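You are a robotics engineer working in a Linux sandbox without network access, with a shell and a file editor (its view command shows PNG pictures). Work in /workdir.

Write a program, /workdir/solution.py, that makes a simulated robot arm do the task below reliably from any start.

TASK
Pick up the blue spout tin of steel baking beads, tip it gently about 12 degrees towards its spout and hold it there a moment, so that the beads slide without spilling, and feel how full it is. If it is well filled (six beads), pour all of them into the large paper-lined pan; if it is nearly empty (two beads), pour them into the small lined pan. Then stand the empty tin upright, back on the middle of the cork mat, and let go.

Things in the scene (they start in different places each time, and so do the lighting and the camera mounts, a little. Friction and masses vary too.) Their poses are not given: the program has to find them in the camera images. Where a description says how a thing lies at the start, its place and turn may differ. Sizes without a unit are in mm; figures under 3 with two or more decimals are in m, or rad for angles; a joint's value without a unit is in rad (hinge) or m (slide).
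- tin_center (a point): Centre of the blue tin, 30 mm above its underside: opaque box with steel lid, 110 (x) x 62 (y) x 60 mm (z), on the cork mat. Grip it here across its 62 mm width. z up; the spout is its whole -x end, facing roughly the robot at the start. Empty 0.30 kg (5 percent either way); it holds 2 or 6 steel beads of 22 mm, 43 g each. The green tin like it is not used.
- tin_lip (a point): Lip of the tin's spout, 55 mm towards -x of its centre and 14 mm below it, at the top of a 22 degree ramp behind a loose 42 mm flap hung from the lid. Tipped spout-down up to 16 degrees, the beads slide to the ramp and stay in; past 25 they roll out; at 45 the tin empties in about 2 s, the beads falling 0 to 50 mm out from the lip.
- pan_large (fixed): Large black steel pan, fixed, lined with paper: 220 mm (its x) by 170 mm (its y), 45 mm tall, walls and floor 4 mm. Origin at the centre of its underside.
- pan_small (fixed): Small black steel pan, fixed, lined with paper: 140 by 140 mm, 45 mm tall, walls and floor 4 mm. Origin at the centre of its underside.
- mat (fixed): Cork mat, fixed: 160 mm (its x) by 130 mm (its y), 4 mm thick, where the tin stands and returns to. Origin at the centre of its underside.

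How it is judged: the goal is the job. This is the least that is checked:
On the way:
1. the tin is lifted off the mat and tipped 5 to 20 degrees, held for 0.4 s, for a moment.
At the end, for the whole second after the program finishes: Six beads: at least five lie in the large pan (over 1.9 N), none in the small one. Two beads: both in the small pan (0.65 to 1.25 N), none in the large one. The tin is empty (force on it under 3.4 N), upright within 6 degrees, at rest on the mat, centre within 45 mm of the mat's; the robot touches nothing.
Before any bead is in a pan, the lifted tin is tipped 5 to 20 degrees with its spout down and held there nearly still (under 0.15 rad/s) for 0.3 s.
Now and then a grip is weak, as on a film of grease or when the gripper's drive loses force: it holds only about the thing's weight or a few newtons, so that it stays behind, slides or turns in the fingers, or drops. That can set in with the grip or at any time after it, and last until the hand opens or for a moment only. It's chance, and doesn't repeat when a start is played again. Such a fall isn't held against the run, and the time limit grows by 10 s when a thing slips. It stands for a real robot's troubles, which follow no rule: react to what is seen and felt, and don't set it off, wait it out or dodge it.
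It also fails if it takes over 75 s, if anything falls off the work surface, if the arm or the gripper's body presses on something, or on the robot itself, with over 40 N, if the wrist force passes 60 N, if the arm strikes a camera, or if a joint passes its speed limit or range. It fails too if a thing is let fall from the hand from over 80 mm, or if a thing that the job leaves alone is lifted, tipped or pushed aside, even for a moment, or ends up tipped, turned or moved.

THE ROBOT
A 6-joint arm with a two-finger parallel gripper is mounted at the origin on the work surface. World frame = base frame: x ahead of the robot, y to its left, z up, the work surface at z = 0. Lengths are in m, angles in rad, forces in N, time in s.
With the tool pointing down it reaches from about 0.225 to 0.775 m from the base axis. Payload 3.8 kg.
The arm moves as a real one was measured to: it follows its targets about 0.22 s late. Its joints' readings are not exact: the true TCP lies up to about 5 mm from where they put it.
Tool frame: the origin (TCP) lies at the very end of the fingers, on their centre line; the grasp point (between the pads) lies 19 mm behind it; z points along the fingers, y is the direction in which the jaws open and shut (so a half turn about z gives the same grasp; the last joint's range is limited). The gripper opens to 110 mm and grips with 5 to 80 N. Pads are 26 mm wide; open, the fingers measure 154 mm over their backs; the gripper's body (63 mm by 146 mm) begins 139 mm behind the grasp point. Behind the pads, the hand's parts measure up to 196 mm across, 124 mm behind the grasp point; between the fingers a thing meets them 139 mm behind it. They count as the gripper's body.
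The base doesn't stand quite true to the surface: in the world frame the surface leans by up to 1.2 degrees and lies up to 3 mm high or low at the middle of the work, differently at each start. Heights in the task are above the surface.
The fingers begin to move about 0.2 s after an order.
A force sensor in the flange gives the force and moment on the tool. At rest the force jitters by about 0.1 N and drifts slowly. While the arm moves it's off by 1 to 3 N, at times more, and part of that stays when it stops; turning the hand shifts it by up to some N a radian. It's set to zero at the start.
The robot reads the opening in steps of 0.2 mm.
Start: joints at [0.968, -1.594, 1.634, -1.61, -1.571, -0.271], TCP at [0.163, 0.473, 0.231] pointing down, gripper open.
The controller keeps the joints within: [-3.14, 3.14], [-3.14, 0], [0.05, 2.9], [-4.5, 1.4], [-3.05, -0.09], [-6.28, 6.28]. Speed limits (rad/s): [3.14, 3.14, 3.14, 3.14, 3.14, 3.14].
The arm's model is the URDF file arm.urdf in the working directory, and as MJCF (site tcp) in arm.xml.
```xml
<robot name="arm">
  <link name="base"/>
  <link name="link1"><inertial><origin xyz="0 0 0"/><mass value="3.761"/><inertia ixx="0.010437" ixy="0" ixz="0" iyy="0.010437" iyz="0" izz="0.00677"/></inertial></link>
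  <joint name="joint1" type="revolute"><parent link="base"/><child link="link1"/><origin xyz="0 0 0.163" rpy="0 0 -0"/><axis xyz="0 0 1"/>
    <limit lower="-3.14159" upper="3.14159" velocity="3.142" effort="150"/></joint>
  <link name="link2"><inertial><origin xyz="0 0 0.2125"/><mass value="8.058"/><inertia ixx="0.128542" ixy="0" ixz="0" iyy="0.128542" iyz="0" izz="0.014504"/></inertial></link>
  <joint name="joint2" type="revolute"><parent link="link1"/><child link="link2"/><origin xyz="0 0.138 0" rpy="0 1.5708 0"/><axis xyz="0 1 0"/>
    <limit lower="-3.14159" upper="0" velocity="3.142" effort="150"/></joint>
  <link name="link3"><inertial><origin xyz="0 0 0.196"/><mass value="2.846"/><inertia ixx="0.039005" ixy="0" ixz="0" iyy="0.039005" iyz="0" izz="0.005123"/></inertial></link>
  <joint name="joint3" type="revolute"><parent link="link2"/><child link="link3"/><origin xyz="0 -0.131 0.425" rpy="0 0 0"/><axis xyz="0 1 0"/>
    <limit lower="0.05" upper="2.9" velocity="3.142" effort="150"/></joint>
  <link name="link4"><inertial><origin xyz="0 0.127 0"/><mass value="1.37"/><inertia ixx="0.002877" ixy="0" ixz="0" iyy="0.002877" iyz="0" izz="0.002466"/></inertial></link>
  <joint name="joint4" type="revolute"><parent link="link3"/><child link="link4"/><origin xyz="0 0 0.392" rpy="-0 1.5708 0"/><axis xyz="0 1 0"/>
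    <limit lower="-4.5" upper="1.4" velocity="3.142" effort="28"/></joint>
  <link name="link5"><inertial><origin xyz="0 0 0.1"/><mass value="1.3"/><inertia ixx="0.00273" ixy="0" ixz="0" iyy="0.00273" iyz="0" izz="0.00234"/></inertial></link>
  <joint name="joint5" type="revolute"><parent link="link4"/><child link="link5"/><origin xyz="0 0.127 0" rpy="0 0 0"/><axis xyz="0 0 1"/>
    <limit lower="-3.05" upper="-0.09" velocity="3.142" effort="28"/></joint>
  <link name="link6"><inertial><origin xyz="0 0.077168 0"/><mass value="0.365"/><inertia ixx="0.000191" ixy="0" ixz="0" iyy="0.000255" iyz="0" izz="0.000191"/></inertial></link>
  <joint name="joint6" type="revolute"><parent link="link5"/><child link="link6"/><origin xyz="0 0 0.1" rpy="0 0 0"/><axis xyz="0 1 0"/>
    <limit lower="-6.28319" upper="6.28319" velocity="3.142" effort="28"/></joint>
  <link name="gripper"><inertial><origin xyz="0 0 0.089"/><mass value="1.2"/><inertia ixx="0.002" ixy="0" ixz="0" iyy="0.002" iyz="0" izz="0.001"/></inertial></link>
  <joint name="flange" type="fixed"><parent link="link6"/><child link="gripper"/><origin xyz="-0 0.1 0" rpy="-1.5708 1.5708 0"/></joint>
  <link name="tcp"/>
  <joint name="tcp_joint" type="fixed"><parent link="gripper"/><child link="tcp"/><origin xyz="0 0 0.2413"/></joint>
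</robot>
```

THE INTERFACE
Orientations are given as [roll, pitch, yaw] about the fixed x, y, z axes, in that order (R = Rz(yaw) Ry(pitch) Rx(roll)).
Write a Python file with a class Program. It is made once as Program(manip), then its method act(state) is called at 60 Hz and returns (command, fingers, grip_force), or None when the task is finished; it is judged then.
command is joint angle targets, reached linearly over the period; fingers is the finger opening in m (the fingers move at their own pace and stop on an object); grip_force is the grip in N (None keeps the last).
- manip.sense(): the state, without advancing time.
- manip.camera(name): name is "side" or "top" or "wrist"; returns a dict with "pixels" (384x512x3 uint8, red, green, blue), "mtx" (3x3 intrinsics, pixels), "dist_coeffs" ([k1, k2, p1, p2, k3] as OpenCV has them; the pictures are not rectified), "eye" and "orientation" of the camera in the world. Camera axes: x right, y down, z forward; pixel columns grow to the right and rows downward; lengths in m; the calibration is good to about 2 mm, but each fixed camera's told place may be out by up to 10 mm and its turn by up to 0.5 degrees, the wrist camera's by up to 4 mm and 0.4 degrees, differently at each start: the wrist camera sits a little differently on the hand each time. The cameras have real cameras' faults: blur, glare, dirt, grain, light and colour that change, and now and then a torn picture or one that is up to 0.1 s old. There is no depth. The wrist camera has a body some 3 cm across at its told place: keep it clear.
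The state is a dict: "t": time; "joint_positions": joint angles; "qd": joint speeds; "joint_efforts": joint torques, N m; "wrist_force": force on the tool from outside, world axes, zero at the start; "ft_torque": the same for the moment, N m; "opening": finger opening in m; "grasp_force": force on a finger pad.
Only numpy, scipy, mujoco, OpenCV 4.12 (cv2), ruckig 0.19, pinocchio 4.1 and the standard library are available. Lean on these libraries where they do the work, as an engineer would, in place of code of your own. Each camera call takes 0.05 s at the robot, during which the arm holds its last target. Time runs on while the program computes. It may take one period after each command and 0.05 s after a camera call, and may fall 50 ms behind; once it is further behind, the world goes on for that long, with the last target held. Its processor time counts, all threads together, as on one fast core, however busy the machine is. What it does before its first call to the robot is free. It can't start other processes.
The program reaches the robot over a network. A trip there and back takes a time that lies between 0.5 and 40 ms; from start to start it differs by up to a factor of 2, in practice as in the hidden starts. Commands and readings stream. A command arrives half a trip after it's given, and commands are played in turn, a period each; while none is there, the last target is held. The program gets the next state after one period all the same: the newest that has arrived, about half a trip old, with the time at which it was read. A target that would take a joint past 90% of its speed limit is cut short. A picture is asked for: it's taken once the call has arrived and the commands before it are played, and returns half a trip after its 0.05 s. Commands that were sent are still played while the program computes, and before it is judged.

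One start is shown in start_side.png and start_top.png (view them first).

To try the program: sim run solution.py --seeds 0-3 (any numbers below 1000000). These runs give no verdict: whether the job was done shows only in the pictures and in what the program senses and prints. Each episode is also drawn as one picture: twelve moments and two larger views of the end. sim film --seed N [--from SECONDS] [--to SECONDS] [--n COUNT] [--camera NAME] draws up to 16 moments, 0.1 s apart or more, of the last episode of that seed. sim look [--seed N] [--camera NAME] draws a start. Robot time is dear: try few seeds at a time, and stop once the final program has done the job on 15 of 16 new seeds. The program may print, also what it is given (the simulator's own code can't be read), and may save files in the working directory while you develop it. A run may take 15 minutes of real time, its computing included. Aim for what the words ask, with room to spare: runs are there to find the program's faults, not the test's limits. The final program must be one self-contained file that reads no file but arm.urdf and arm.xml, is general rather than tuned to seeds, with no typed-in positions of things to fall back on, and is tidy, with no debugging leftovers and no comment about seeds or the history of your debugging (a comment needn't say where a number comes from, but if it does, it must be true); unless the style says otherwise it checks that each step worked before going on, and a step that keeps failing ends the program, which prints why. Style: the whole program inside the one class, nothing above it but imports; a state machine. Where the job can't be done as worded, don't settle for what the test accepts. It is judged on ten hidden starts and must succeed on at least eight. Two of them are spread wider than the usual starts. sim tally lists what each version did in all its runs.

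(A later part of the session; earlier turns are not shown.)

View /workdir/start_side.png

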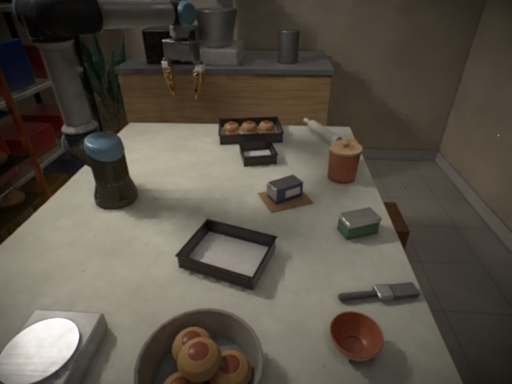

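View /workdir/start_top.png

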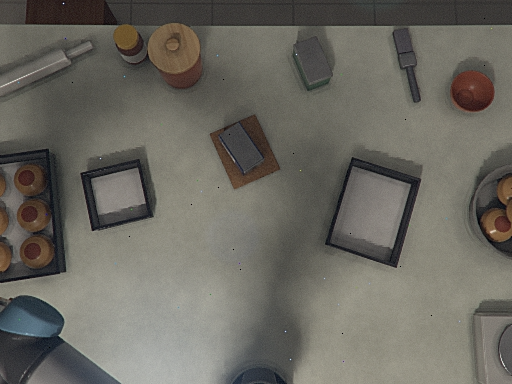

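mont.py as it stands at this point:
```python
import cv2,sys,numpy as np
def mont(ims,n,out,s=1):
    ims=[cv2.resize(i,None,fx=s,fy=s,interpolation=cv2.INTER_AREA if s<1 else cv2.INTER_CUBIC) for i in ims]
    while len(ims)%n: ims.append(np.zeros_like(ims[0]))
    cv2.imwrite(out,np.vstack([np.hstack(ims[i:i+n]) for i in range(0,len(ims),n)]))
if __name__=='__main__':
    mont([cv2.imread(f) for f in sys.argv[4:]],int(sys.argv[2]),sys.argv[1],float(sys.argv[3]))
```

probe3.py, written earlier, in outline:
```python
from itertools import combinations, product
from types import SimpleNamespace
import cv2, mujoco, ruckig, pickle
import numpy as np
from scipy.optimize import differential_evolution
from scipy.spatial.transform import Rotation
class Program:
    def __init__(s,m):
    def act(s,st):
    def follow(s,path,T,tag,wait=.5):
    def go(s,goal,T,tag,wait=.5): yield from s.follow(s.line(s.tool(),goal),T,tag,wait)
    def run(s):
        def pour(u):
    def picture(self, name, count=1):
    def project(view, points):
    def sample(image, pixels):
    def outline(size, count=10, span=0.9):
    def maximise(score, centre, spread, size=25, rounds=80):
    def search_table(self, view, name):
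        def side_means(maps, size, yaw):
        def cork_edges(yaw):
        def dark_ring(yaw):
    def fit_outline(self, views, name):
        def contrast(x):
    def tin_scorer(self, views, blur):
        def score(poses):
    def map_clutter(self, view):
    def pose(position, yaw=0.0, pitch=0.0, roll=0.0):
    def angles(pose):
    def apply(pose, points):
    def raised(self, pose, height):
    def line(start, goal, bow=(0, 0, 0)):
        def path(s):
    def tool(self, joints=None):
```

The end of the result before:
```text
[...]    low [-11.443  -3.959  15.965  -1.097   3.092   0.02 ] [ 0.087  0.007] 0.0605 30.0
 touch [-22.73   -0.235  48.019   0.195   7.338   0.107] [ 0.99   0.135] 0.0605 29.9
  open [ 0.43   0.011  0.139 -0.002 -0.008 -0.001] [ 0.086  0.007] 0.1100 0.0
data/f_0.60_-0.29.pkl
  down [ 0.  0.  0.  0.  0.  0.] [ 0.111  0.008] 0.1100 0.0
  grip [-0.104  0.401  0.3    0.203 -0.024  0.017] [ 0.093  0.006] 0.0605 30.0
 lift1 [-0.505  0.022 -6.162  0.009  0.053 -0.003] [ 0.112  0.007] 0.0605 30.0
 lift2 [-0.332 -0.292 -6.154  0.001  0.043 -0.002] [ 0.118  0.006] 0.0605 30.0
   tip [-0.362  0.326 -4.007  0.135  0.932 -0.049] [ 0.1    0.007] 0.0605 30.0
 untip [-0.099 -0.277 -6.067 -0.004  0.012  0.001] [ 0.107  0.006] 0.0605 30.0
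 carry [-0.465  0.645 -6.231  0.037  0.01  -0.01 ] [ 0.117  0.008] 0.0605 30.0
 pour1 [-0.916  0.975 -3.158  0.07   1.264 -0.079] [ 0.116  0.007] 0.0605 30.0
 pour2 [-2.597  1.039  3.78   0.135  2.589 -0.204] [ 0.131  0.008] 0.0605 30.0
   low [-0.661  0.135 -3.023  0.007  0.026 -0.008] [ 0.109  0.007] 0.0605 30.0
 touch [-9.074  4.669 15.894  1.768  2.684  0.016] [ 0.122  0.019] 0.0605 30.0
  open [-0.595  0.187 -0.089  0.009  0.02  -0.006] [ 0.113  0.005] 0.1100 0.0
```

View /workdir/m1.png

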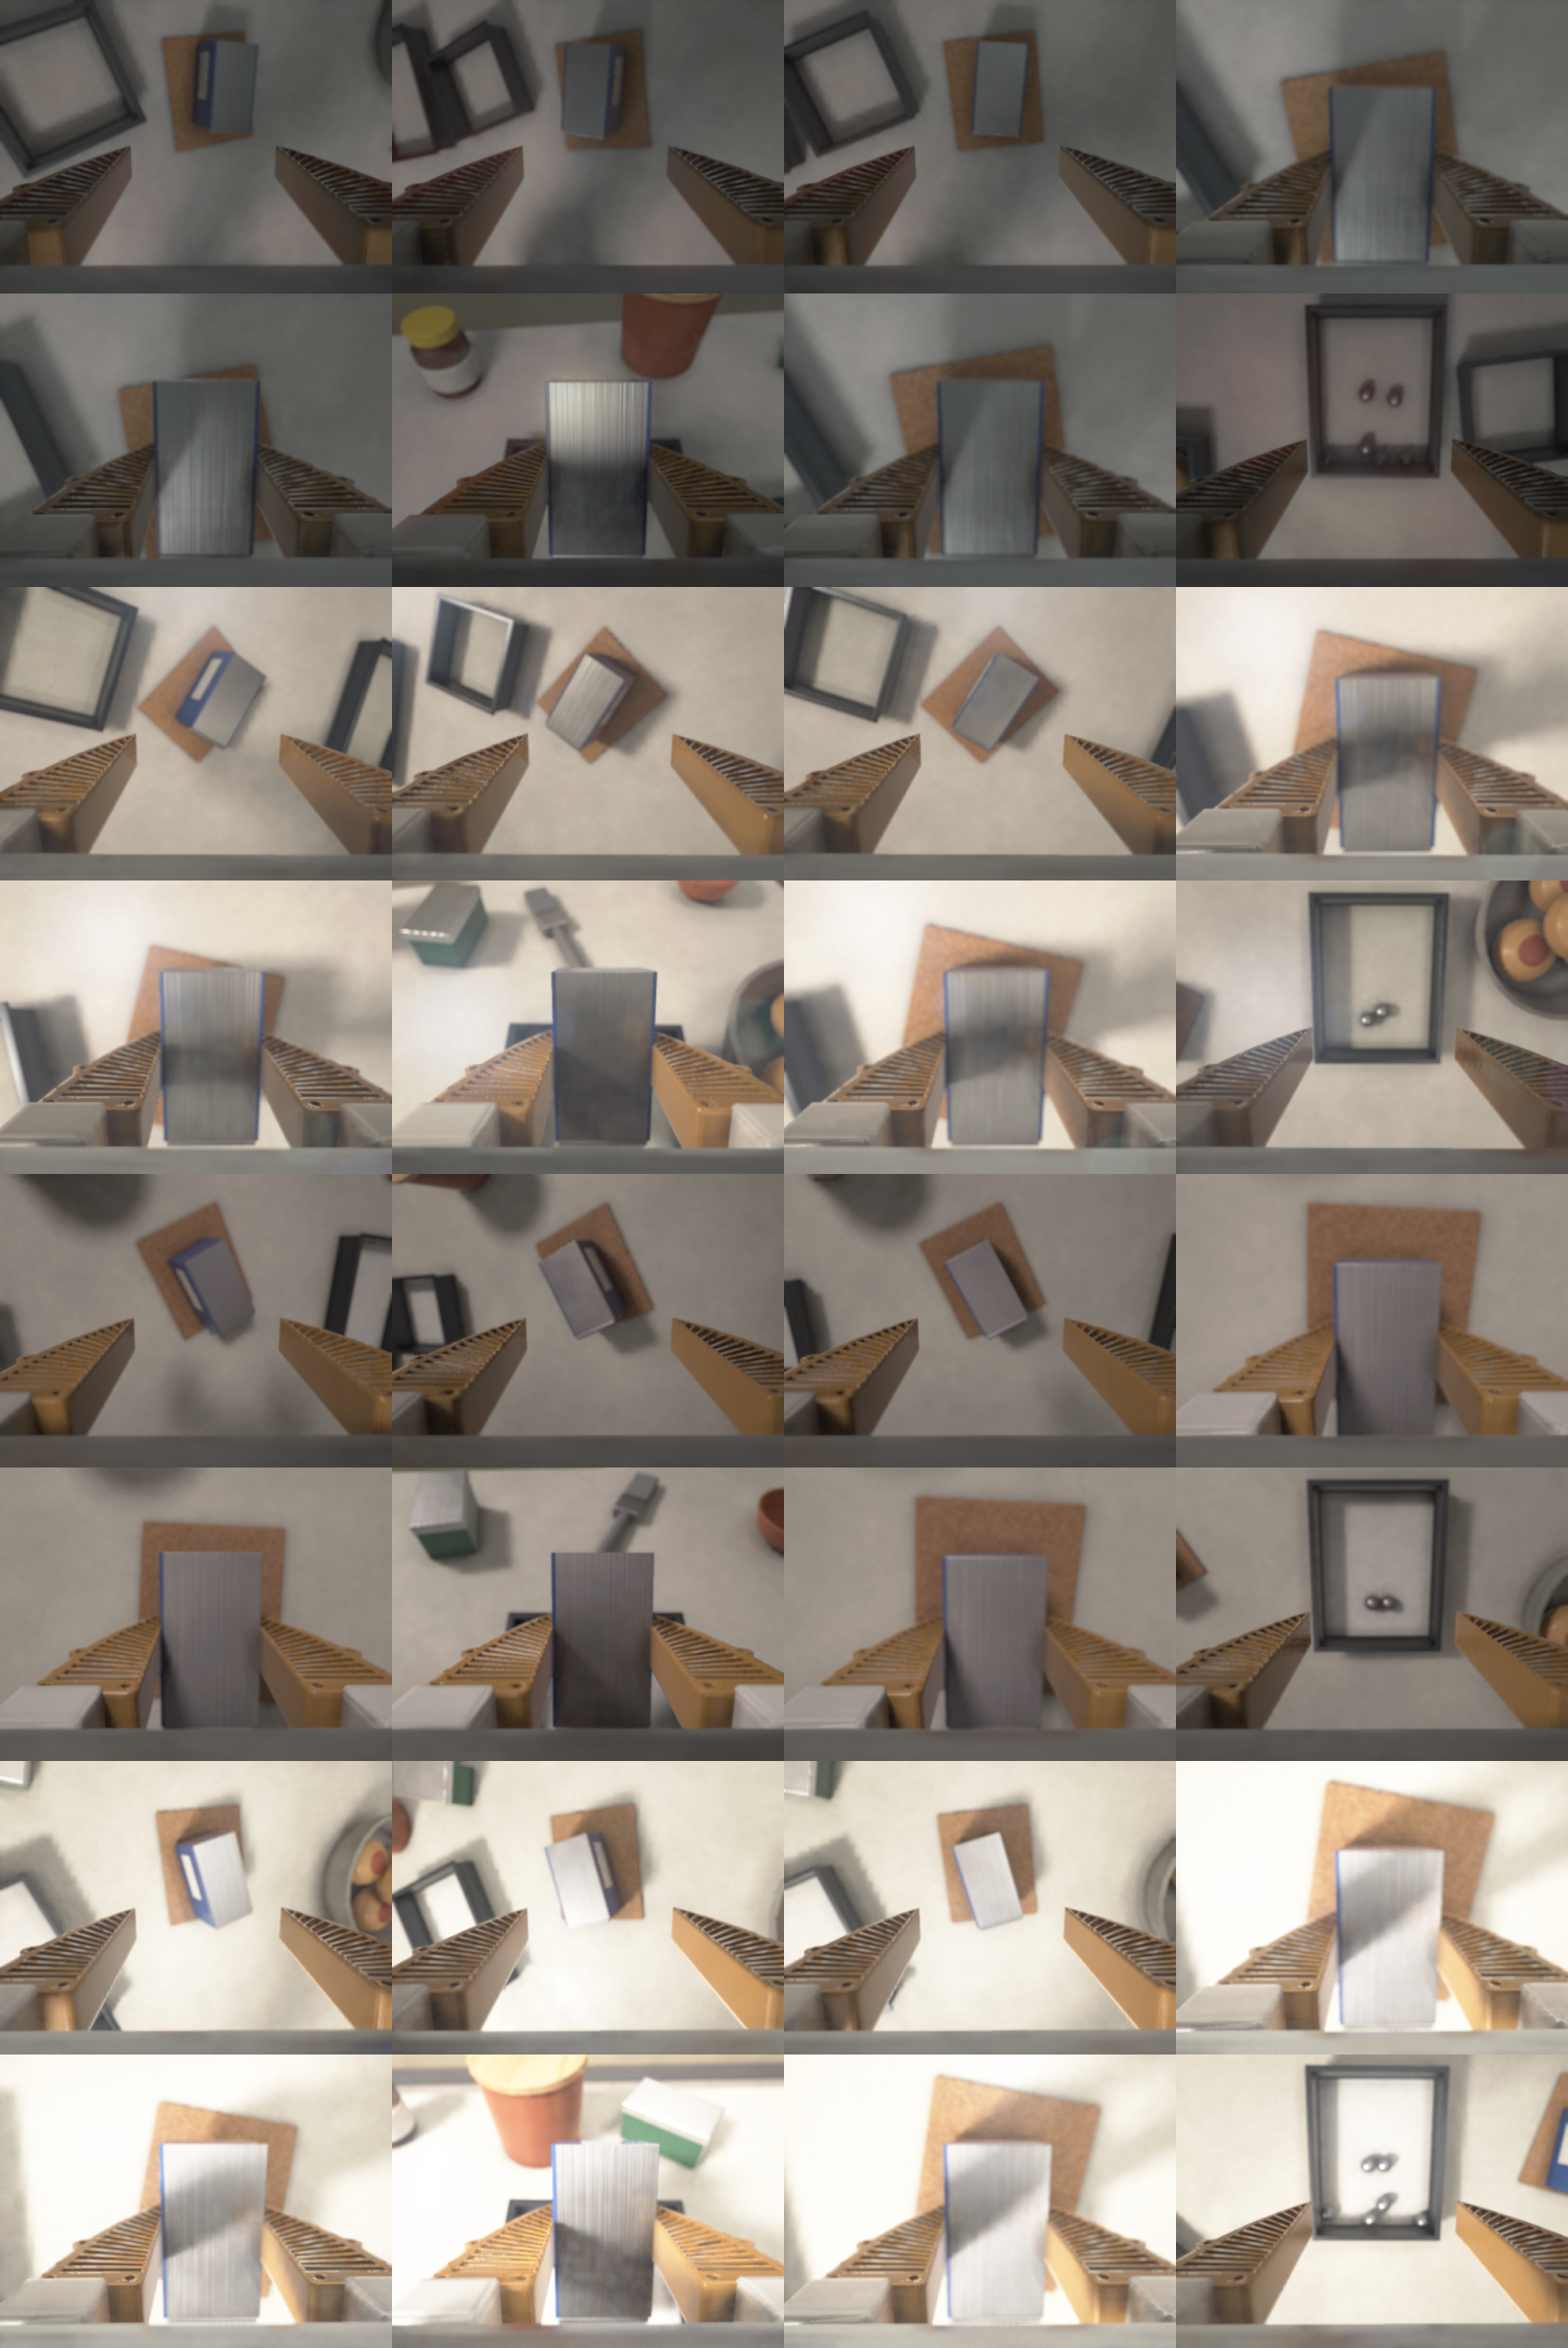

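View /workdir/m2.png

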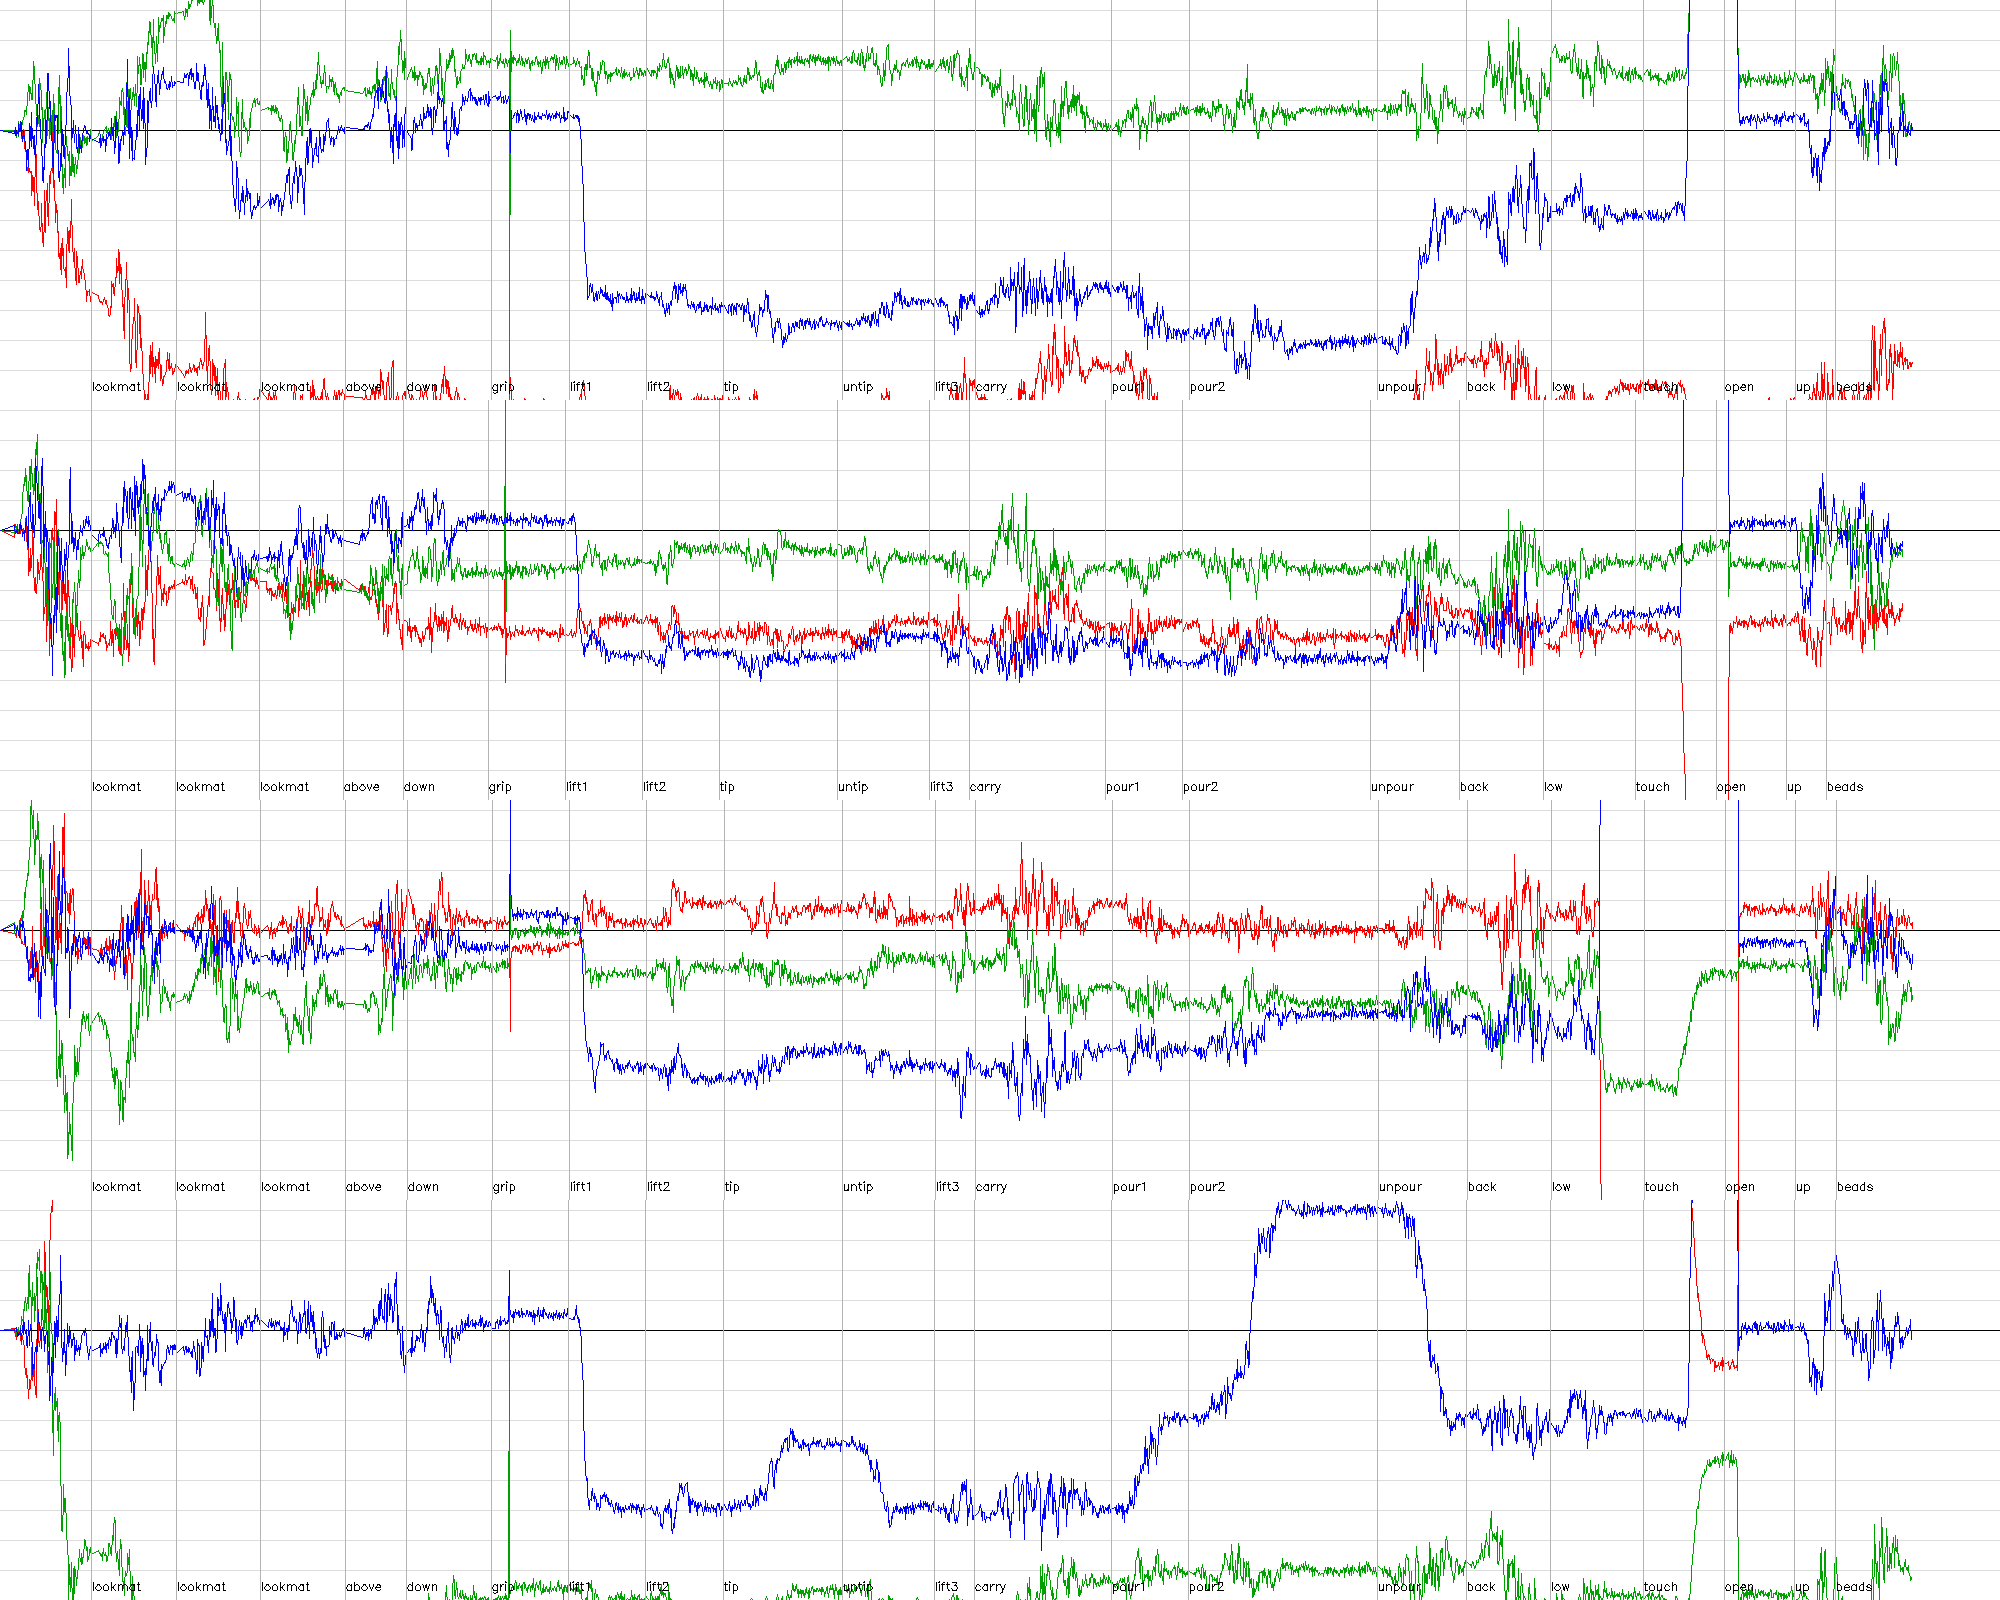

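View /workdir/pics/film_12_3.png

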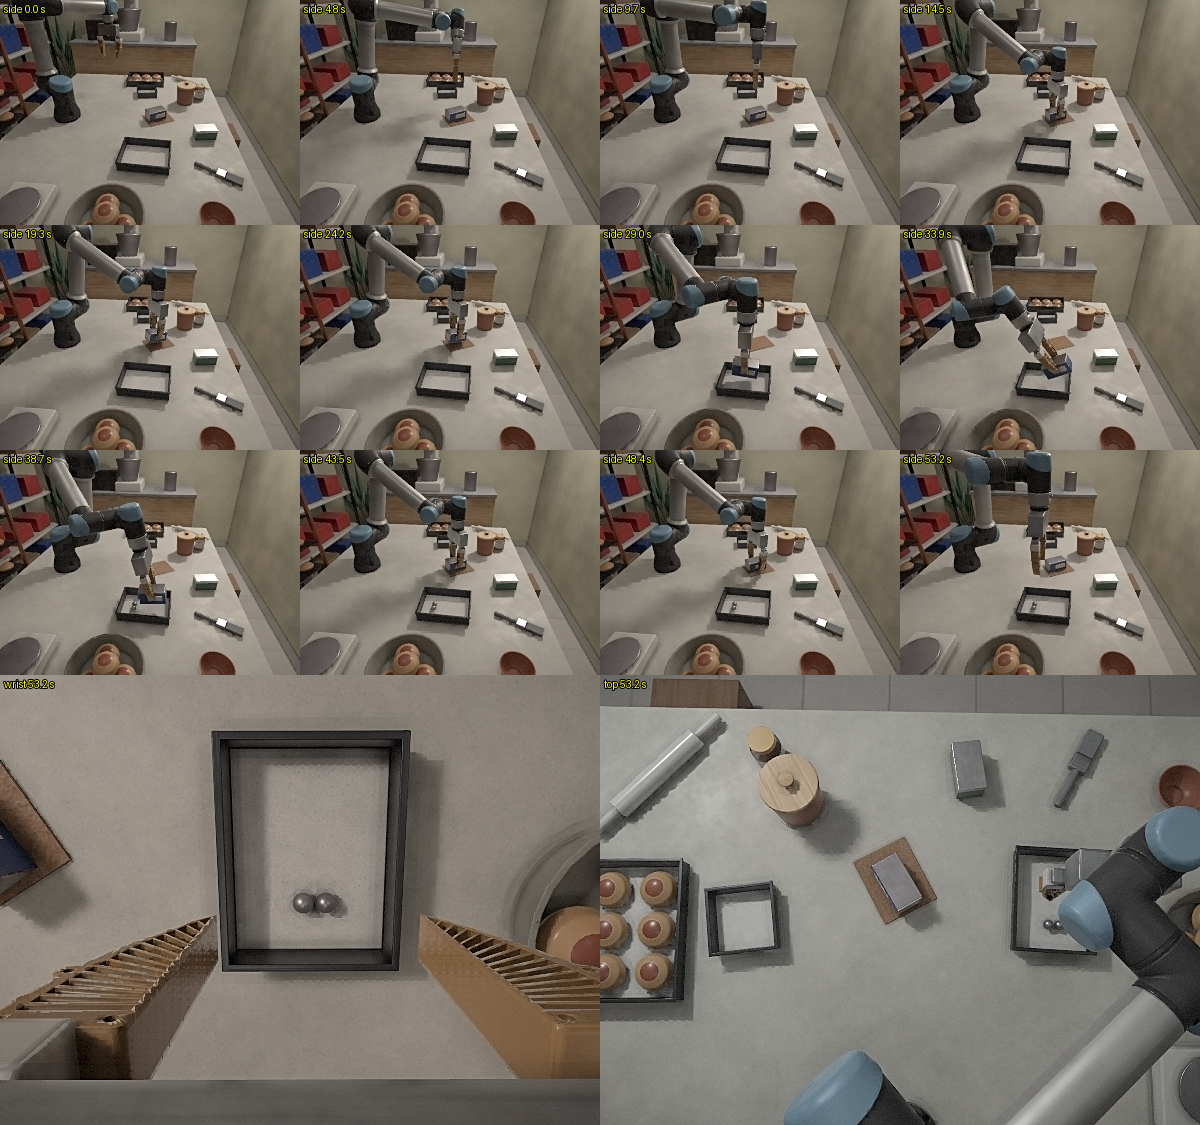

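```bash
cd /workdir; cat > ana2.py <<'E'
import pickle,glob,numpy as np,cv2,time
from mont import mont
from probe3 import Program
np.set_printoptions(precision=1,suppress=True,linewidth=160,sign=' ')
class M:
    def camera(s,n):return s.p
m=M();s=Program(m);P=s.pose;G=P((0,0,-.019),0,np.pi);ims=[]
def fit(view,tool,c,sp):
    base=tool@np.linalg.inv(G);size=2*s.TIN_HALF[:2]
    inner,outer=[s.outline(size+d,14).reshape(-1,3)+(0,0,.03) for d in(-.002,.002)]
    k=inner[:,0]>-.038;inner,outer=inner[k],outer[k]
    def sc(x):
        T=base@P(x[:,:3],x[:,3],x[:,4]);a,b=[s.project(view,s.apply(T,p)) for p in(inner,outer)]
        w=s.sample(view.warm,b)-s.sample(view.warm,a);d=s.sample(view.dark,b)-s.sample(view.dark,a)
        return np.tanh(3*w+1.5*abs(d)).mean(1)
    x,q=s.maximise(sc,c,sp,size=40);return x,q,base@P(x[:3],x[3],x[4])
for f in sorted(glob.glob('data/f_*')):
    d=pickle.load(open(f,'rb'));print(f);ref=None;L=d['log']
    for t,p,st in d['pics']:
        if t[:4] in('look','abov','down','open','up','bead'):continue
        m.p=p;v=s.picture('wrist');t0=time.time();tool=s.tool(st['joint_positions'])
        if ref is None: x,q,T=fit(v,tool,np.zeros(5),[.012,.008,.012,.03,.04]);ref=x
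        else: x,q,T=fit(v,tool,ref+(0,0,-.015,0,0),[.03,1e-5,.03,1e-5,.6])
        print('%7s'%t,x*[1e3,1e3,1e3,57.3,57.3],'%.2f %.2f'%(q,time.time()-t0))
    T=np.array([a['t'] for _,a,_ in L]);Z=np.array([[s.tool(a['joint_positions'])[2,3],s.tool(c)[2,3]] for _,a,c in L])
    g=np.array([a['grasp_force'] for t,a,_ in L if t[:4] in('lift','tip','tip_','unti','carr','pour')]);print('grasp',g.min(),g.max())
    if '0.54' in f or '0.47' in f:
        for i,(t,a,c) in enumerate(L):
            if (t in('grip_m','lift1_m','touch_m','open_m') or t=='lift1' and L[i-20][0]!=t) and i%4==0: print(t,'%.2f'%a['t'],Z[i]*1e3,a['wrist_force'],a['ft_torque']*100,'%.1f %.1f'%(a['opening']*1e3,a['grasp_force']))
E
python3 ana2.py
```

```text
data/f_0.45_-0.18.pkl
   grip [ 0.7  2.5 -0.9 -0.3  0.8] 0.74 0.06
  lift1 [ 0.9  2.5 -1.3 -0.3  0.7] 0.74 0.05
  lift2 [ 0.9  2.5 -1.5 -0.3  0.3] 0.75 0.06
    tip [ 0.6  2.5 -1.6 -0.3  2.6] 0.68 0.06
  untip [ 1.3  2.5 -1.9 -0.3 -0.3] 0.75 0.05
  lift3 [ 0.9  2.5 -3.5 -0.3  0.6] 0.77 0.06
  carry [ 0.3  2.5 -1.2 -0.3  2.7] 0.50 0.06
  pour1 [ 5.6  2.5 -1.7 -0.3  1. ] 0.67 0.07
  pour2 [ 0.3  2.5 -2.6 -0.3 -0.5] 0.65 0.06
 unpour [-0.2  2.5 -1.4 -0.3  2.4] 0.50 0.06
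   back [ 0.2  2.5 -3.5 -0.3  1.2] 0.77 0.06
    low [ 0.3  2.5 -1.4 -0.3  1.2] 0.73 0.06
  touch [ 0.5  2.5 -1.3 -0.3  0.8] 0.71 0.06
grasp 29.96553200762719 29.99959409236908
data/f_0.47_0.03.pkl
   grip [ 0.5 -1.3 -4.8  0.2 -1.5] 0.63 0.05
  lift1 [ 0.7 -1.3 -5.   0.2 -1.3] 0.65 0.05
  lift2 [ 1.9 -1.3 -5.4  0.2 -1.4] 0.68 0.05
    tip [ 2.2 -1.3 -5.1  0.2 -1.4] 0.67 0.05
  untip [ 2.2 -1.3 -5.8  0.2 -1.7] 0.68 0.05
  lift3 [ 1.8 -1.3 -6.1  0.2 -1.2] 0.73 0.05
  carry [ 1.6 -1.3 -4.3  0.2 -0.9] 0.47 0.05
  pour1 [ 8.3 -1.3 -5.1  0.2 -2.9] 0.66 0.05
  pour2 [ 0.9 -1.3 -6.7  0.2 -0.6] 0.66 0.05
 unpour [ 1.6 -1.3 -4.1  0.2 -0.8] 0.47 0.04
   back [ 2.3 -1.3 -5.   0.2 -2. ] 0.72 0.06
    low [ 1.  -1.3 -5.1  0.2 -1.8] 0.65 0.05
  touch [ 0.  -1.3 -4.6  0.2 -1.8] 0.64 0.05
grasp 29.981854315883538 29.994229674339294
grip_m 13.19 [ 19.3  19.3] [-3.3 -1.5  0.2] [-0.3 -2.2  3.2] 110.0 0.0
grip_m 13.34 [ 19.4  19.3] [-3.2 -1.6  0.5] [ 0.9 -2.3  3.6] 110.0 0.0
grip_m 13.41 [ 19.3  19.3] [-3.2 -1.4  0.2] [-0.9 -1.9  3.3] 110.0 0.0
grip_m 13.47 [ 19.3  19.3] [-3.1 -1.4  0.2] [ 0.6 -3.5  2.8] 110.0 0.0
grip_m 13.54 [ 19.3  19.3] [-3.5 -1.4  0.4] [ 0.1 -1.2  2.6] 105.2 0.0
grip_m 13.61 [ 19.3  19.3] [-3.3 -1.4  0.2] [-0.9 -2.3  2.5] 84.1 0.0
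grip_m 13.68 [ 19.4  19.3] [-5.1 -4.5  0.6] [-67.4  56.2   2.2] 60.5 30.2
grip_m 13.74 [ 19.4  19.3] [-3.5 -1.3  0.3] [ 7.8  5.4  6.6] 60.5 30.0
grip_m 13.81 [ 19.3  19.3] [-3.6 -1.2  0.6] [ 7.1  4.3  6.8] 60.5 30.0
grip_m 13.88 [ 19.3  19.3] [-3.5 -1.3  0.3] [ 6.8  5.   5.5] 60.5 30.0
grip_m 13.94 [ 19.4  19.3] [-3.3 -1.4  0.2] [ 8.4  6.2  5.9] 60.5 30.0
grip_m 14.01 [ 19.3  19.3] [-3.5 -1.4  0.3] [ 8.6  5.3  5.8] 60.5 30.0
grip_m 14.07 [ 19.4  19.3] [-3.4 -1.4  0.5] [ 7.8  5.   6.5] 60.5 30.0
grip_m 14.14 [ 19.4  19.3] [-3.4 -1.2  0.6] [ 8.   6.7  4.7] 60.5 30.0
grip_m 14.21 [ 19.4  19.3] [-3.5 -1.5  0.2] [ 7.5  6.3  5.9] 60.5 30.0
lift1_m 15.28 [ 19.4  19.3] [-3.5 -1.3  0.2] [ 8.7  5.   5.4] 60.5 30.0
lift1_m 15.43 [ 19.3  19.4] [-3.4 -1.3  0.3] [ 8.3  6.7  6.3] 60.5 30.0
lift1_m 15.49 [ 19.3  19.6] [-3.4 -1.3  0.5] [ 8.2  5.5  6.1] 60.5 30.0
lift1_m 15.56 [ 19.4  20.2] [-3.6 -1.4 -0. ] [ 6.   1.3  5.8] 60.5 30.0
lift1_m 15.62 [ 19.4  21.1] [-2.5 -1.3 -1.8] [  2.2 -24.4   3.7] 60.5 30.0
lift1_m 15.69 [ 19.5  22.2] [-2.7 -1.2 -3.4] [  0.7 -12.3   3.1] 60.5 30.0
lift1_m 15.76 [ 19.8  23.5] [-3.2 -0.9 -3.9] [ 2.8  4.2  4.9] 60.5 30.0
lift1_m 15.82 [ 20.4  24.7] [-3.3 -0.8 -3.9] [ 1.6  2.3  3.9] 60.5 30.0
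lift1_m 15.89 [ 21.3  25.8] [-3.2 -0.7 -3.8] [ 2.2  0.8  2.6] 60.5 30.0
lift1_m 15.96 [ 22.3  26.6] [-3.  -0.6 -3.5] [ 2.7  0.6  4.1] 60.5 30.0
lift1_m 16.02 [ 23.4  27.1] [-3.4 -1.1 -3.4] [ 3.2  0.4  3.1] 60.5 30.0
lift1_m 16.09 [ 24.4  27.3] [-3.6 -0.5 -3.5] [ 1.  -0.   4.6] 60.5 30.0
lift1 16.16 [ 25.3  27.3] [-3.7 -0.9 -3.9] [ 1.9  1.   2.9] 60.5 30.0
lift1 16.23 [ 26.   27.3] [-3.3 -1.2 -3.6] [ 2.6  0.8  2.1] 60.5 30.0
lift1 16.29 [ 26.4  27.3] [-2.9 -1.1 -4. ] [ 2.2  1.   3.6] 60.5 30.0
lift1 16.36 [ 26.7  27.3] [-3.1 -1.  -4. ] [ 2.1  1.5  2.7] 60.5 30.0
lift1 16.43 [ 26.9  27.3] [-2.8 -1.  -4. ] [ 1.5  0.8  3.7] 60.5 30.0
touch_m 44.21 [ 23.1  23.3] [-3.2 -1.2 -2.9] [ 2.1 -2.1  3.2] 60.5 30.0
touch_m 44.36 [ 23.1  23.3] [-3.3 -1.1 -2.9] [ 0.8 -2.2  3.4] 60.5 30.0
touch_m 44.42 [ 23.1  23.3] [-3.3 -0.8 -2.9] [ 0.6 -2.2  4.2] 60.5 30.0
touch_m 44.49 [ 23.1  23.2] [-3.  -1.  -2.8] [ 1.  -1.8  2.3] 60.5 30.0
touch_m 44.56 [ 23.1  23.1] [-3.5 -1.3 -3.1] [ 0.4 -2.5  2.9] 60.5 30.0
touch_m 44.62 [ 23.1  23. ] [-3.5 -0.9 -2.8] [ 0.8 -0.8  3.8] 60.5 30.0
touch_m 44.69 [ 23.   22.7] [-3.3 -1.1 -2.8] [-1.6 -2.6  3.5] 60.5 30.0
touch_m 44.76 [ 23.   22.4] [-3.1 -1.  -2.6] [ 1.4 -2.4  3.9] 60.5 30.0
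touch_m 44.83 [ 22.8  22.1] [-3.3 -1.  -2.6] [ 0.6 -2.6  3.4] 60.5 30.0
touch_m 44.89 [ 22.6  21.7] [-3.7 -0.9 -2.5] [-0.2 -2.2  3.6] 60.5 30.0
touch_m 44.96 [ 22.4  21.3] [-3.6 -1.  -2.8] [ 0.8 -2.8  4.2] 60.5 30.0
touch_m 45.02 [ 22.1  20.9] [-3.5 -1.  -3. ] [-0.1 -2.4  2.5] 60.5 30.0
touch_m 45.09 [ 21.8  20.5] [-3.3 -0.8 -2.4] [-0.3 -3.3  2.7] 60.5 30.0
touch_m 45.16 [ 21.4  20.1] [-3.3 -0.7 -2.8] [-0.7 -2.7  4.6] 60.5 30.0
touch_m 45.23 [ 21.   19.7] [-3.8 -1.  -2.7] [ 0.9 -3.1  3.7] 60.5 30.0
touch_m 45.29 [ 20.6  19.3] [-3.5 -0.6 -2.8] [-0.2 -2.5  3.2] 60.5 30.0
touch_m 45.36 [ 20.2  19. ] [-3.5 -0.6 -2.6] [ 0.9 -2.9  3.4] 60.5 30.0
touch_m 45.42 [ 19.9  18.8] [-3.6 -0.8 -2.1] [ 2.9  5.1  4.3] 60.5 30.0
touch_m 45.49 [ 19.6  18.6] [-6.3 -0.8  2.8] [ 10.8  79.9   5. ] 60.5 30.0
touch_m 45.56 [ 19.4  18.5] [-9.  -1.   8.6] [  21.9  169.6    5.4] 60.5 30.0
touch_m 45.62 [ 19.3  18.4] [-11.4  -1.   13. ] [  29.7  240.3    5.5] 60.5 30.0
touch_m 45.69 [ 19.2  18.4] [-13.3  -1.   16.6] [  35.8  300.9    4.6] 60.5 30.0
touch_m 45.76 [ 19.1  18.3] [-14.6  -0.7  19.4] [  43.3  344.4    4.2] 60.5 30.0
open_m 46.51 [ 19.   18.3] [-17.2  -0.3  23.8] [  51.3  420.9    3.4] 60.5 30.0
open_m 46.58 [ 19.   18.3] [-16.8  -0.6  23.8] [  52.4  419.9    4.3] 60.5 30.0
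open_m 46.64 [ 19.1  18.3] [-17.   -0.4  23.7] [  52.4  420.6    5.8] 60.5 30.0
open_m 46.71 [ 19.1  18.3] [-16.9  -0.5  24. ] [  51.8  421.5    5.4] 60.5 30.0
open_m 46.77 [ 18.7  18.3] [-3.4 -1.   0.1] [-2.6  1.   2.8] 74.9 0.0
open_m 46.84 [ 18.4  18.3] [-3.1 -1.1  0.2] [-1.  -2.4  3.4] 97.9 0.0
open_m 46.91 [ 18.4  18.3] [-3.1 -1.2  0.3] [ 0.7 -1.5  4.1] 107.1 0.0
open_m 46.98 [ 18.3  18.3] [-3.1 -1.   0.1] [-0.4 -1.4  3.6] 109.3 0.0
open_m 47.04 [ 18.3  18.3] [-3.2 -1.   0.2] [-0.2 -2.   3.7] 109.8 0.0
open_m 47.11 [ 18.3  18.3] [-3.  -1.   0.3] [-1.6 -1.9  2.2] 110.0 0.0
open_m 47.17 [ 18.3  18.3] [-3.  -1.1 -0. ] [-1.6 -1.6  2.9] 110.0 0.0
open_m 47.24 [ 18.3  18.3] [-3.3 -1.2  0.4] [-0.4 -1.8  2.3] 110.0 0.0
data/f_0.54_0.03.pkl
   grip [ 3.7 -0.6 -0.9  0.4 -2.3] 0.69 0.07
  lift1 [ 2.3 -0.6 -4.8  0.4 -0.4] 0.74 0.05
  lift2 [ 1.7 -0.6 -6.4  0.4  2.2] 0.75 0.06
    tip [ 0.5 -0.6 -4.8  0.4  4.3] 0.77 0.05
  untip [ 1.6 -0.6 -6.4  0.4  2.4] 0.75 0.05
  lift3 [ 1.5 -0.6 -7.4  0.4  2.4] 0.75 0.04
  carry [ 1.3 -0.6 -6.4  0.4  2.5] 0.46 0.05
  pour1 [ 5.2 -0.6 -7.5  0.4  1.5] 0.69 0.06
  pour2 [ 0.4 -0.6 -7.1  0.4  3.1] 0.64 0.05
 unpour [ 1.5 -0.6 -6.9  0.4  1.9] 0.46 0.08
   back [ 1.5 -0.6 -6.7  0.4  1.4] 0.75 0.06
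    low [ 3.  -0.6 -4.9  0.4 -2.7] 0.72 0.05
  touch [ 2.9 -0.6 -2.9  0.4 -2.5] 0.68 0.05
grasp 29.991869540608604 30.001406371593475
grip_m 13.30 [ 17.  17.] [ 0.4 -1.2 -0.5] [-2.1 -1.   0.1] 110.0 0.0
grip_m 13.46 [ 17.  17.] [ 0.4 -1.2 -0.6] [-3.3  0.4  2.2] 110.0 0.0
grip_m 13.53 [ 17.  17.] [ 0.4 -1.2 -0.5] [-3.   0.1  0.8] 110.0 0.0
grip_m 13.59 [ 17.  17.] [ 0.3 -1.3 -0.7] [-3.   0.2  1.4] 110.0 0.0
grip_m 13.66 [ 17.  17.] [ 0.2 -1.  -0.6] [-3.5  0.2  0.4] 106.9 0.0
grip_m 13.72 [ 17.1  17. ] [ 0.2 -1.  -0.5] [-2.  -0.7  0.9] 87.0 0.0
grip_m 13.79 [ 17.  17.] [-3.4  2.3  4.6] [ 160.4  137.6    2.5] 61.1 13.6
grip_m 13.86 [ 17.1  17. ] [-0.6 -0.2  0.5] [ 25.1  28.6   2.2] 60.5 30.0
grip_m 13.93 [ 17.  17.] [-0.5  0.   0.4] [22.4 27.5 -0.1] 60.5 30.0
grip_m 13.99 [ 17.  17.] [-0.6 -0.3  0.7] [23.9 27.7 -0. ] 60.5 30.0
grip_m 14.06 [ 17.  17.] [-0.8 -0.2  0.7] [23.3 27.5 -0. ] 60.5 30.0
grip_m 14.12 [ 17.  17.] [-0.5  0.   0.5] [ 23.3  27.4   1.5] 60.5 30.0
grip_m 14.19 [ 17.  17.] [-0.6  0.   0.6] [23.7 28.5 -0.8] 60.5 30.0
grip_m 14.26 [ 17.  17.] [-0.7 -0.1  0.6] [24.9 28.  -0.1] 60.5 30.0
grip_m 14.32 [ 17.  17.] [-0.7 -0.1  0.5] [23.7 27.9 -0.2] 60.5 30.0
lift1_m 15.39 [ 17.  17.] [-0.5 -0.1  0.4] [ 21.4  23.5   0.2] 60.5 30.0
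lift1_m 15.55 [ 17.   17.1] [-0.4 -0.1  0.2] [21.9 23.5 -1.3] 60.5 30.0
lift1_m 15.62 [ 17.   17.3] [-0.5 -0.1  0.5] [21.6 23.8 -1.3] 60.5 30.0
lift1_m 15.68 [ 17.   17.9] [-0.5 -0.2  0.1] [21.1 20.7 -0.9] 60.5 30.0
lift1_m 15.75 [ 17.1  18.8] [ 0.4 -0.4 -1.2] [16.4  0.6 -1.7] 60.5 30.0
lift1_m 15.82 [ 17.2  19.9] [ 1.  -1.  -3.3] [ -4.2 -24.9   1.4] 60.5 30.0
lift1_m 15.88 [ 17.5  21.2] [ 0.8 -1.4 -4.1] [-11.2 -12.8   0.6] 60.5 30.0
lift1_m 15.95 [ 18.   22.4] [ 0.7 -1.3 -4. ] [-4.9 -3.8  0.5] 60.5 30.0
lift1_m 16.02 [ 18.8  23.5] [ 0.4 -1.7 -4.5] [-3.8 -2.3  1.9] 60.5 30.0
lift1_m 16.08 [ 19.8  24.3] [ 0.5 -1.3 -5.4] [-3.7 -4.4  0.4] 60.5 30.0
lift1_m 16.15 [ 20.9  24.8] [ 0.5 -1.5 -4.6] [-4.  -2.1  1.6] 60.5 30.0
lift1_m 16.22 [ 22.  25.] [ 0.6 -1.5 -4. ] [-5.  -3.3  1.3] 60.5 30.0
lift1 16.28 [ 22.9  25. ] [ 0.7 -1.5 -3.8] [-2.7 -4.2  0.6] 60.5 30.0
lift1 16.35 [ 23.6  25. ] [ 0.7 -1.4 -4.4] [-4.5 -3.2  1.5] 60.5 30.0
lift1 16.42 [ 24.  25.] [ 0.  -1.6 -4.1] [-5.5 -3.9  2.1] 60.5 30.0
lift1 16.48 [ 24.3  25. ] [ 0.6 -1.5 -4.3] [-3.6 -3.3  1.8] 60.5 30.0
lift1 16.55 [ 24.5  25. ] [ 0.4 -1.5 -4.4] [-4.2 -1.8  1.6] 60.5 30.0
touch_m 44.43 [ 21.7  21. ] [-11.3  -5.2  15.4] [-112.3  310.     3.3] 60.5 30.0
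touch_m 44.59 [ 21.7  21. ] [-10.9  -5.1  15.6] [-112.3  309.5    2.9] 60.5 30.0
touch_m 44.66 [ 21.7  21. ] [-11.1  -5.2  15.5] [-113.   311.3    3.2] 60.5 30.0
touch_m 44.73 [ 21.7  20.9] [-11.1  -5.2  15.4] [-112.7  310.5    3.7] 60.5 30.0
touch_m 44.79 [ 21.7  20.8] [-11.3  -5.2  15.5] [-114.1  310.7    4.2] 60.5 30.0
touch_m 44.86 [ 21.7  20.6] [-11.3  -5.   15.4] [-114.2  316.6    4. ] 60.5 30.0
touch_m 44.92 [ 21.6  20.4] [-11.7  -5.3  15.9] [-115.6  327.6    4.4] 60.5 30.0
touch_m 44.99 [ 21.5  20.1] [-12.5  -5.4  16.7] [-120.   345.6    4.6] 60.5 30.0
touch_m 45.06 [ 21.4  19.8] [-10.2  -5.2  14.4] [-111.2  277.     0.5] 60.5 30.0
touch_m 45.12 [ 21.2  19.4] [-11.1  -5.2  15.4] [-114.9  302.1    3.2] 60.5 30.0
touch_m 45.19 [ 21.  19.] [-10.   -5.1  14.5] [-116.   280.4   -0.3] 60.5 30.0
touch_m 45.26 [ 20.7  18.6] [-10.5  -5.2  15.2] [-110.2  292.2    1.1] 60.5 30.0
touch_m 45.33 [ 20.4  18.2] [-11.1  -5.   16. ] [-116.6  306.8    1.5] 60.5 30.0
touch_m 45.39 [ 20.1  17.7] [-13.6  -4.6  21.2] [-113.6  395.6    1.8] 60.5 30.0
touch_m 45.46 [ 19.9  17.4] [-15.8  -4.5  25.8] [-93.1 477.1   6.4] 60.5 30.0
touch_m 45.52 [ 19.8  17. ] [-17.7  -3.8  30. ] [-76.1 533.8   5.9] 60.5 30.0
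touch_m 45.59 [ 19.6  16.7] [-20.6  -3.5  37. ] [-62.7 635.8   9.5] 60.5 30.0
touch_m 45.66 [ 19.4  16.5] [-21.5  -3.2  40.3] [-46.5 675.6  11.2] 60.5 30.0
touch_m 45.73 [ 19.2  16.3] [-22.2  -3.1  42.5] [-33.7 708.7  13.9] 60.5 30.0
touch_m 45.79 [ 19.   16.1] [-21.1  -2.1  41.8] [-19.  689.7  10.3] 60.5 30.0
touch_m 45.86 [ 18.8  16.1] [-21.7  -1.8  42.9] [ -2.3 699.   11.7] 60.5 30.0
touch_m 45.92 [ 18.7  16. ] [-22.   -1.7  44.7] [ -1.5 709.6   7.8] 60.5 30.0
touch_m 45.99 [ 18.5  16. ] [-21.3  -1.4  44.4] [   7.2  692.9    8.6] 60.5 30.0
open_m 46.76 [ 18.3  16. ] [-22.1  -1.3  47.3] [  17.   728.2   13.2] 60.5 29.9
open_m 46.83 [ 18.3  16. ] [-22.   -1.6  47.3] [  17.9  730.3   14.3] 60.5 29.9
open_m 46.89 [ 18.3  16. ] [-22.1  -1.4  47.4] [  19.8  729.2   13. ] 60.5 29.9
open_m 46.96 [ 18.3  16. ] [-22.2  -1.4  47.4] [  17.4  727.    13. ] 60.5 29.9
open_m 47.02 [ 17.1  16. ] [ 0.3 -1.3 -0.7] [-0.4  3.7  1.4] 72.1 0.0
open_m 47.09 [ 16.3  16. ] [ 0.6 -1.  -0.4] [-3.9 -0.1  0.5] 95.7 0.0
open_m 47.16 [ 16.1  16. ] [ 0.7 -1.1 -0.4] [-2.2  0.2  1. ] 106.5 0.0
open_m 47.23 [ 16.  16.] [ 0.8 -1.2 -0.3] [-3.7 -0.8  1. ] 109.1 0.0
open_m 47.29 [ 16.  16.] [ 0.8 -1.2 -0.4] [-2.5 -1.4 -1. ] 109.8 0.0
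open_m 47.36 [ 16.  16.] [ 0.7 -1.1 -0.5] [-4.3  0.2  1. ] 110.0 0.0
open_m 47.42 [ 16.  16.] [ 0.5 -1.2 -0.3] [-2.8 -1.9  1.4] 110.0 0.0
open_m 47.49 [ 16.  16.] [ 0.7 -1.3 -0.4] [-2.7 -0.5  0.7] 110.0 0.0
data/f_0.60_-0.29.pkl
   grip [ 1.7 -1.7 -0.8  0.1 -2.2] 0.69 0.06
  lift1 [ 3.5 -1.7 -2.4  0.1 -4.8] 0.68 0.04
  lift2 [ 2.6 -1.7 -2.5  0.1 -3.9] 0.71 0.05
    tip [ 1.2 -1.7 -1.6  0.1 -1.7] 0.76 0.04
  untip [ 3.  -1.7 -2.4  0.1 -4.6] 0.69 0.05
  lift3 [ 2.4 -1.7 -3.2  0.1 -3.8] 0.72 0.05
  carry [31.7 -1.7 -2.5  0.1  8. ] 0.40 0.08
  pour1 [ 7.5 -1.7 -2.2  0.1 -2.8] 0.63 0.05
  pour2 [ 3.2 -1.7 -3.3  0.1 -2.8] 0.55 0.05
 unpour [31.7 -1.7 -3.2  0.1  6.8] 0.40 0.08
   back [ 1.2 -1.7 -2.7  0.1 -2.3] 0.70 0.06
    low [ 1.6 -1.7 -1.3  0.1 -2.3] 0.69 0.05
  touch [ 1.4 -1.7 -0.7  0.1 -2.4] 0.69 0.04
grasp 29.9987930059433 30.00119984149933
```

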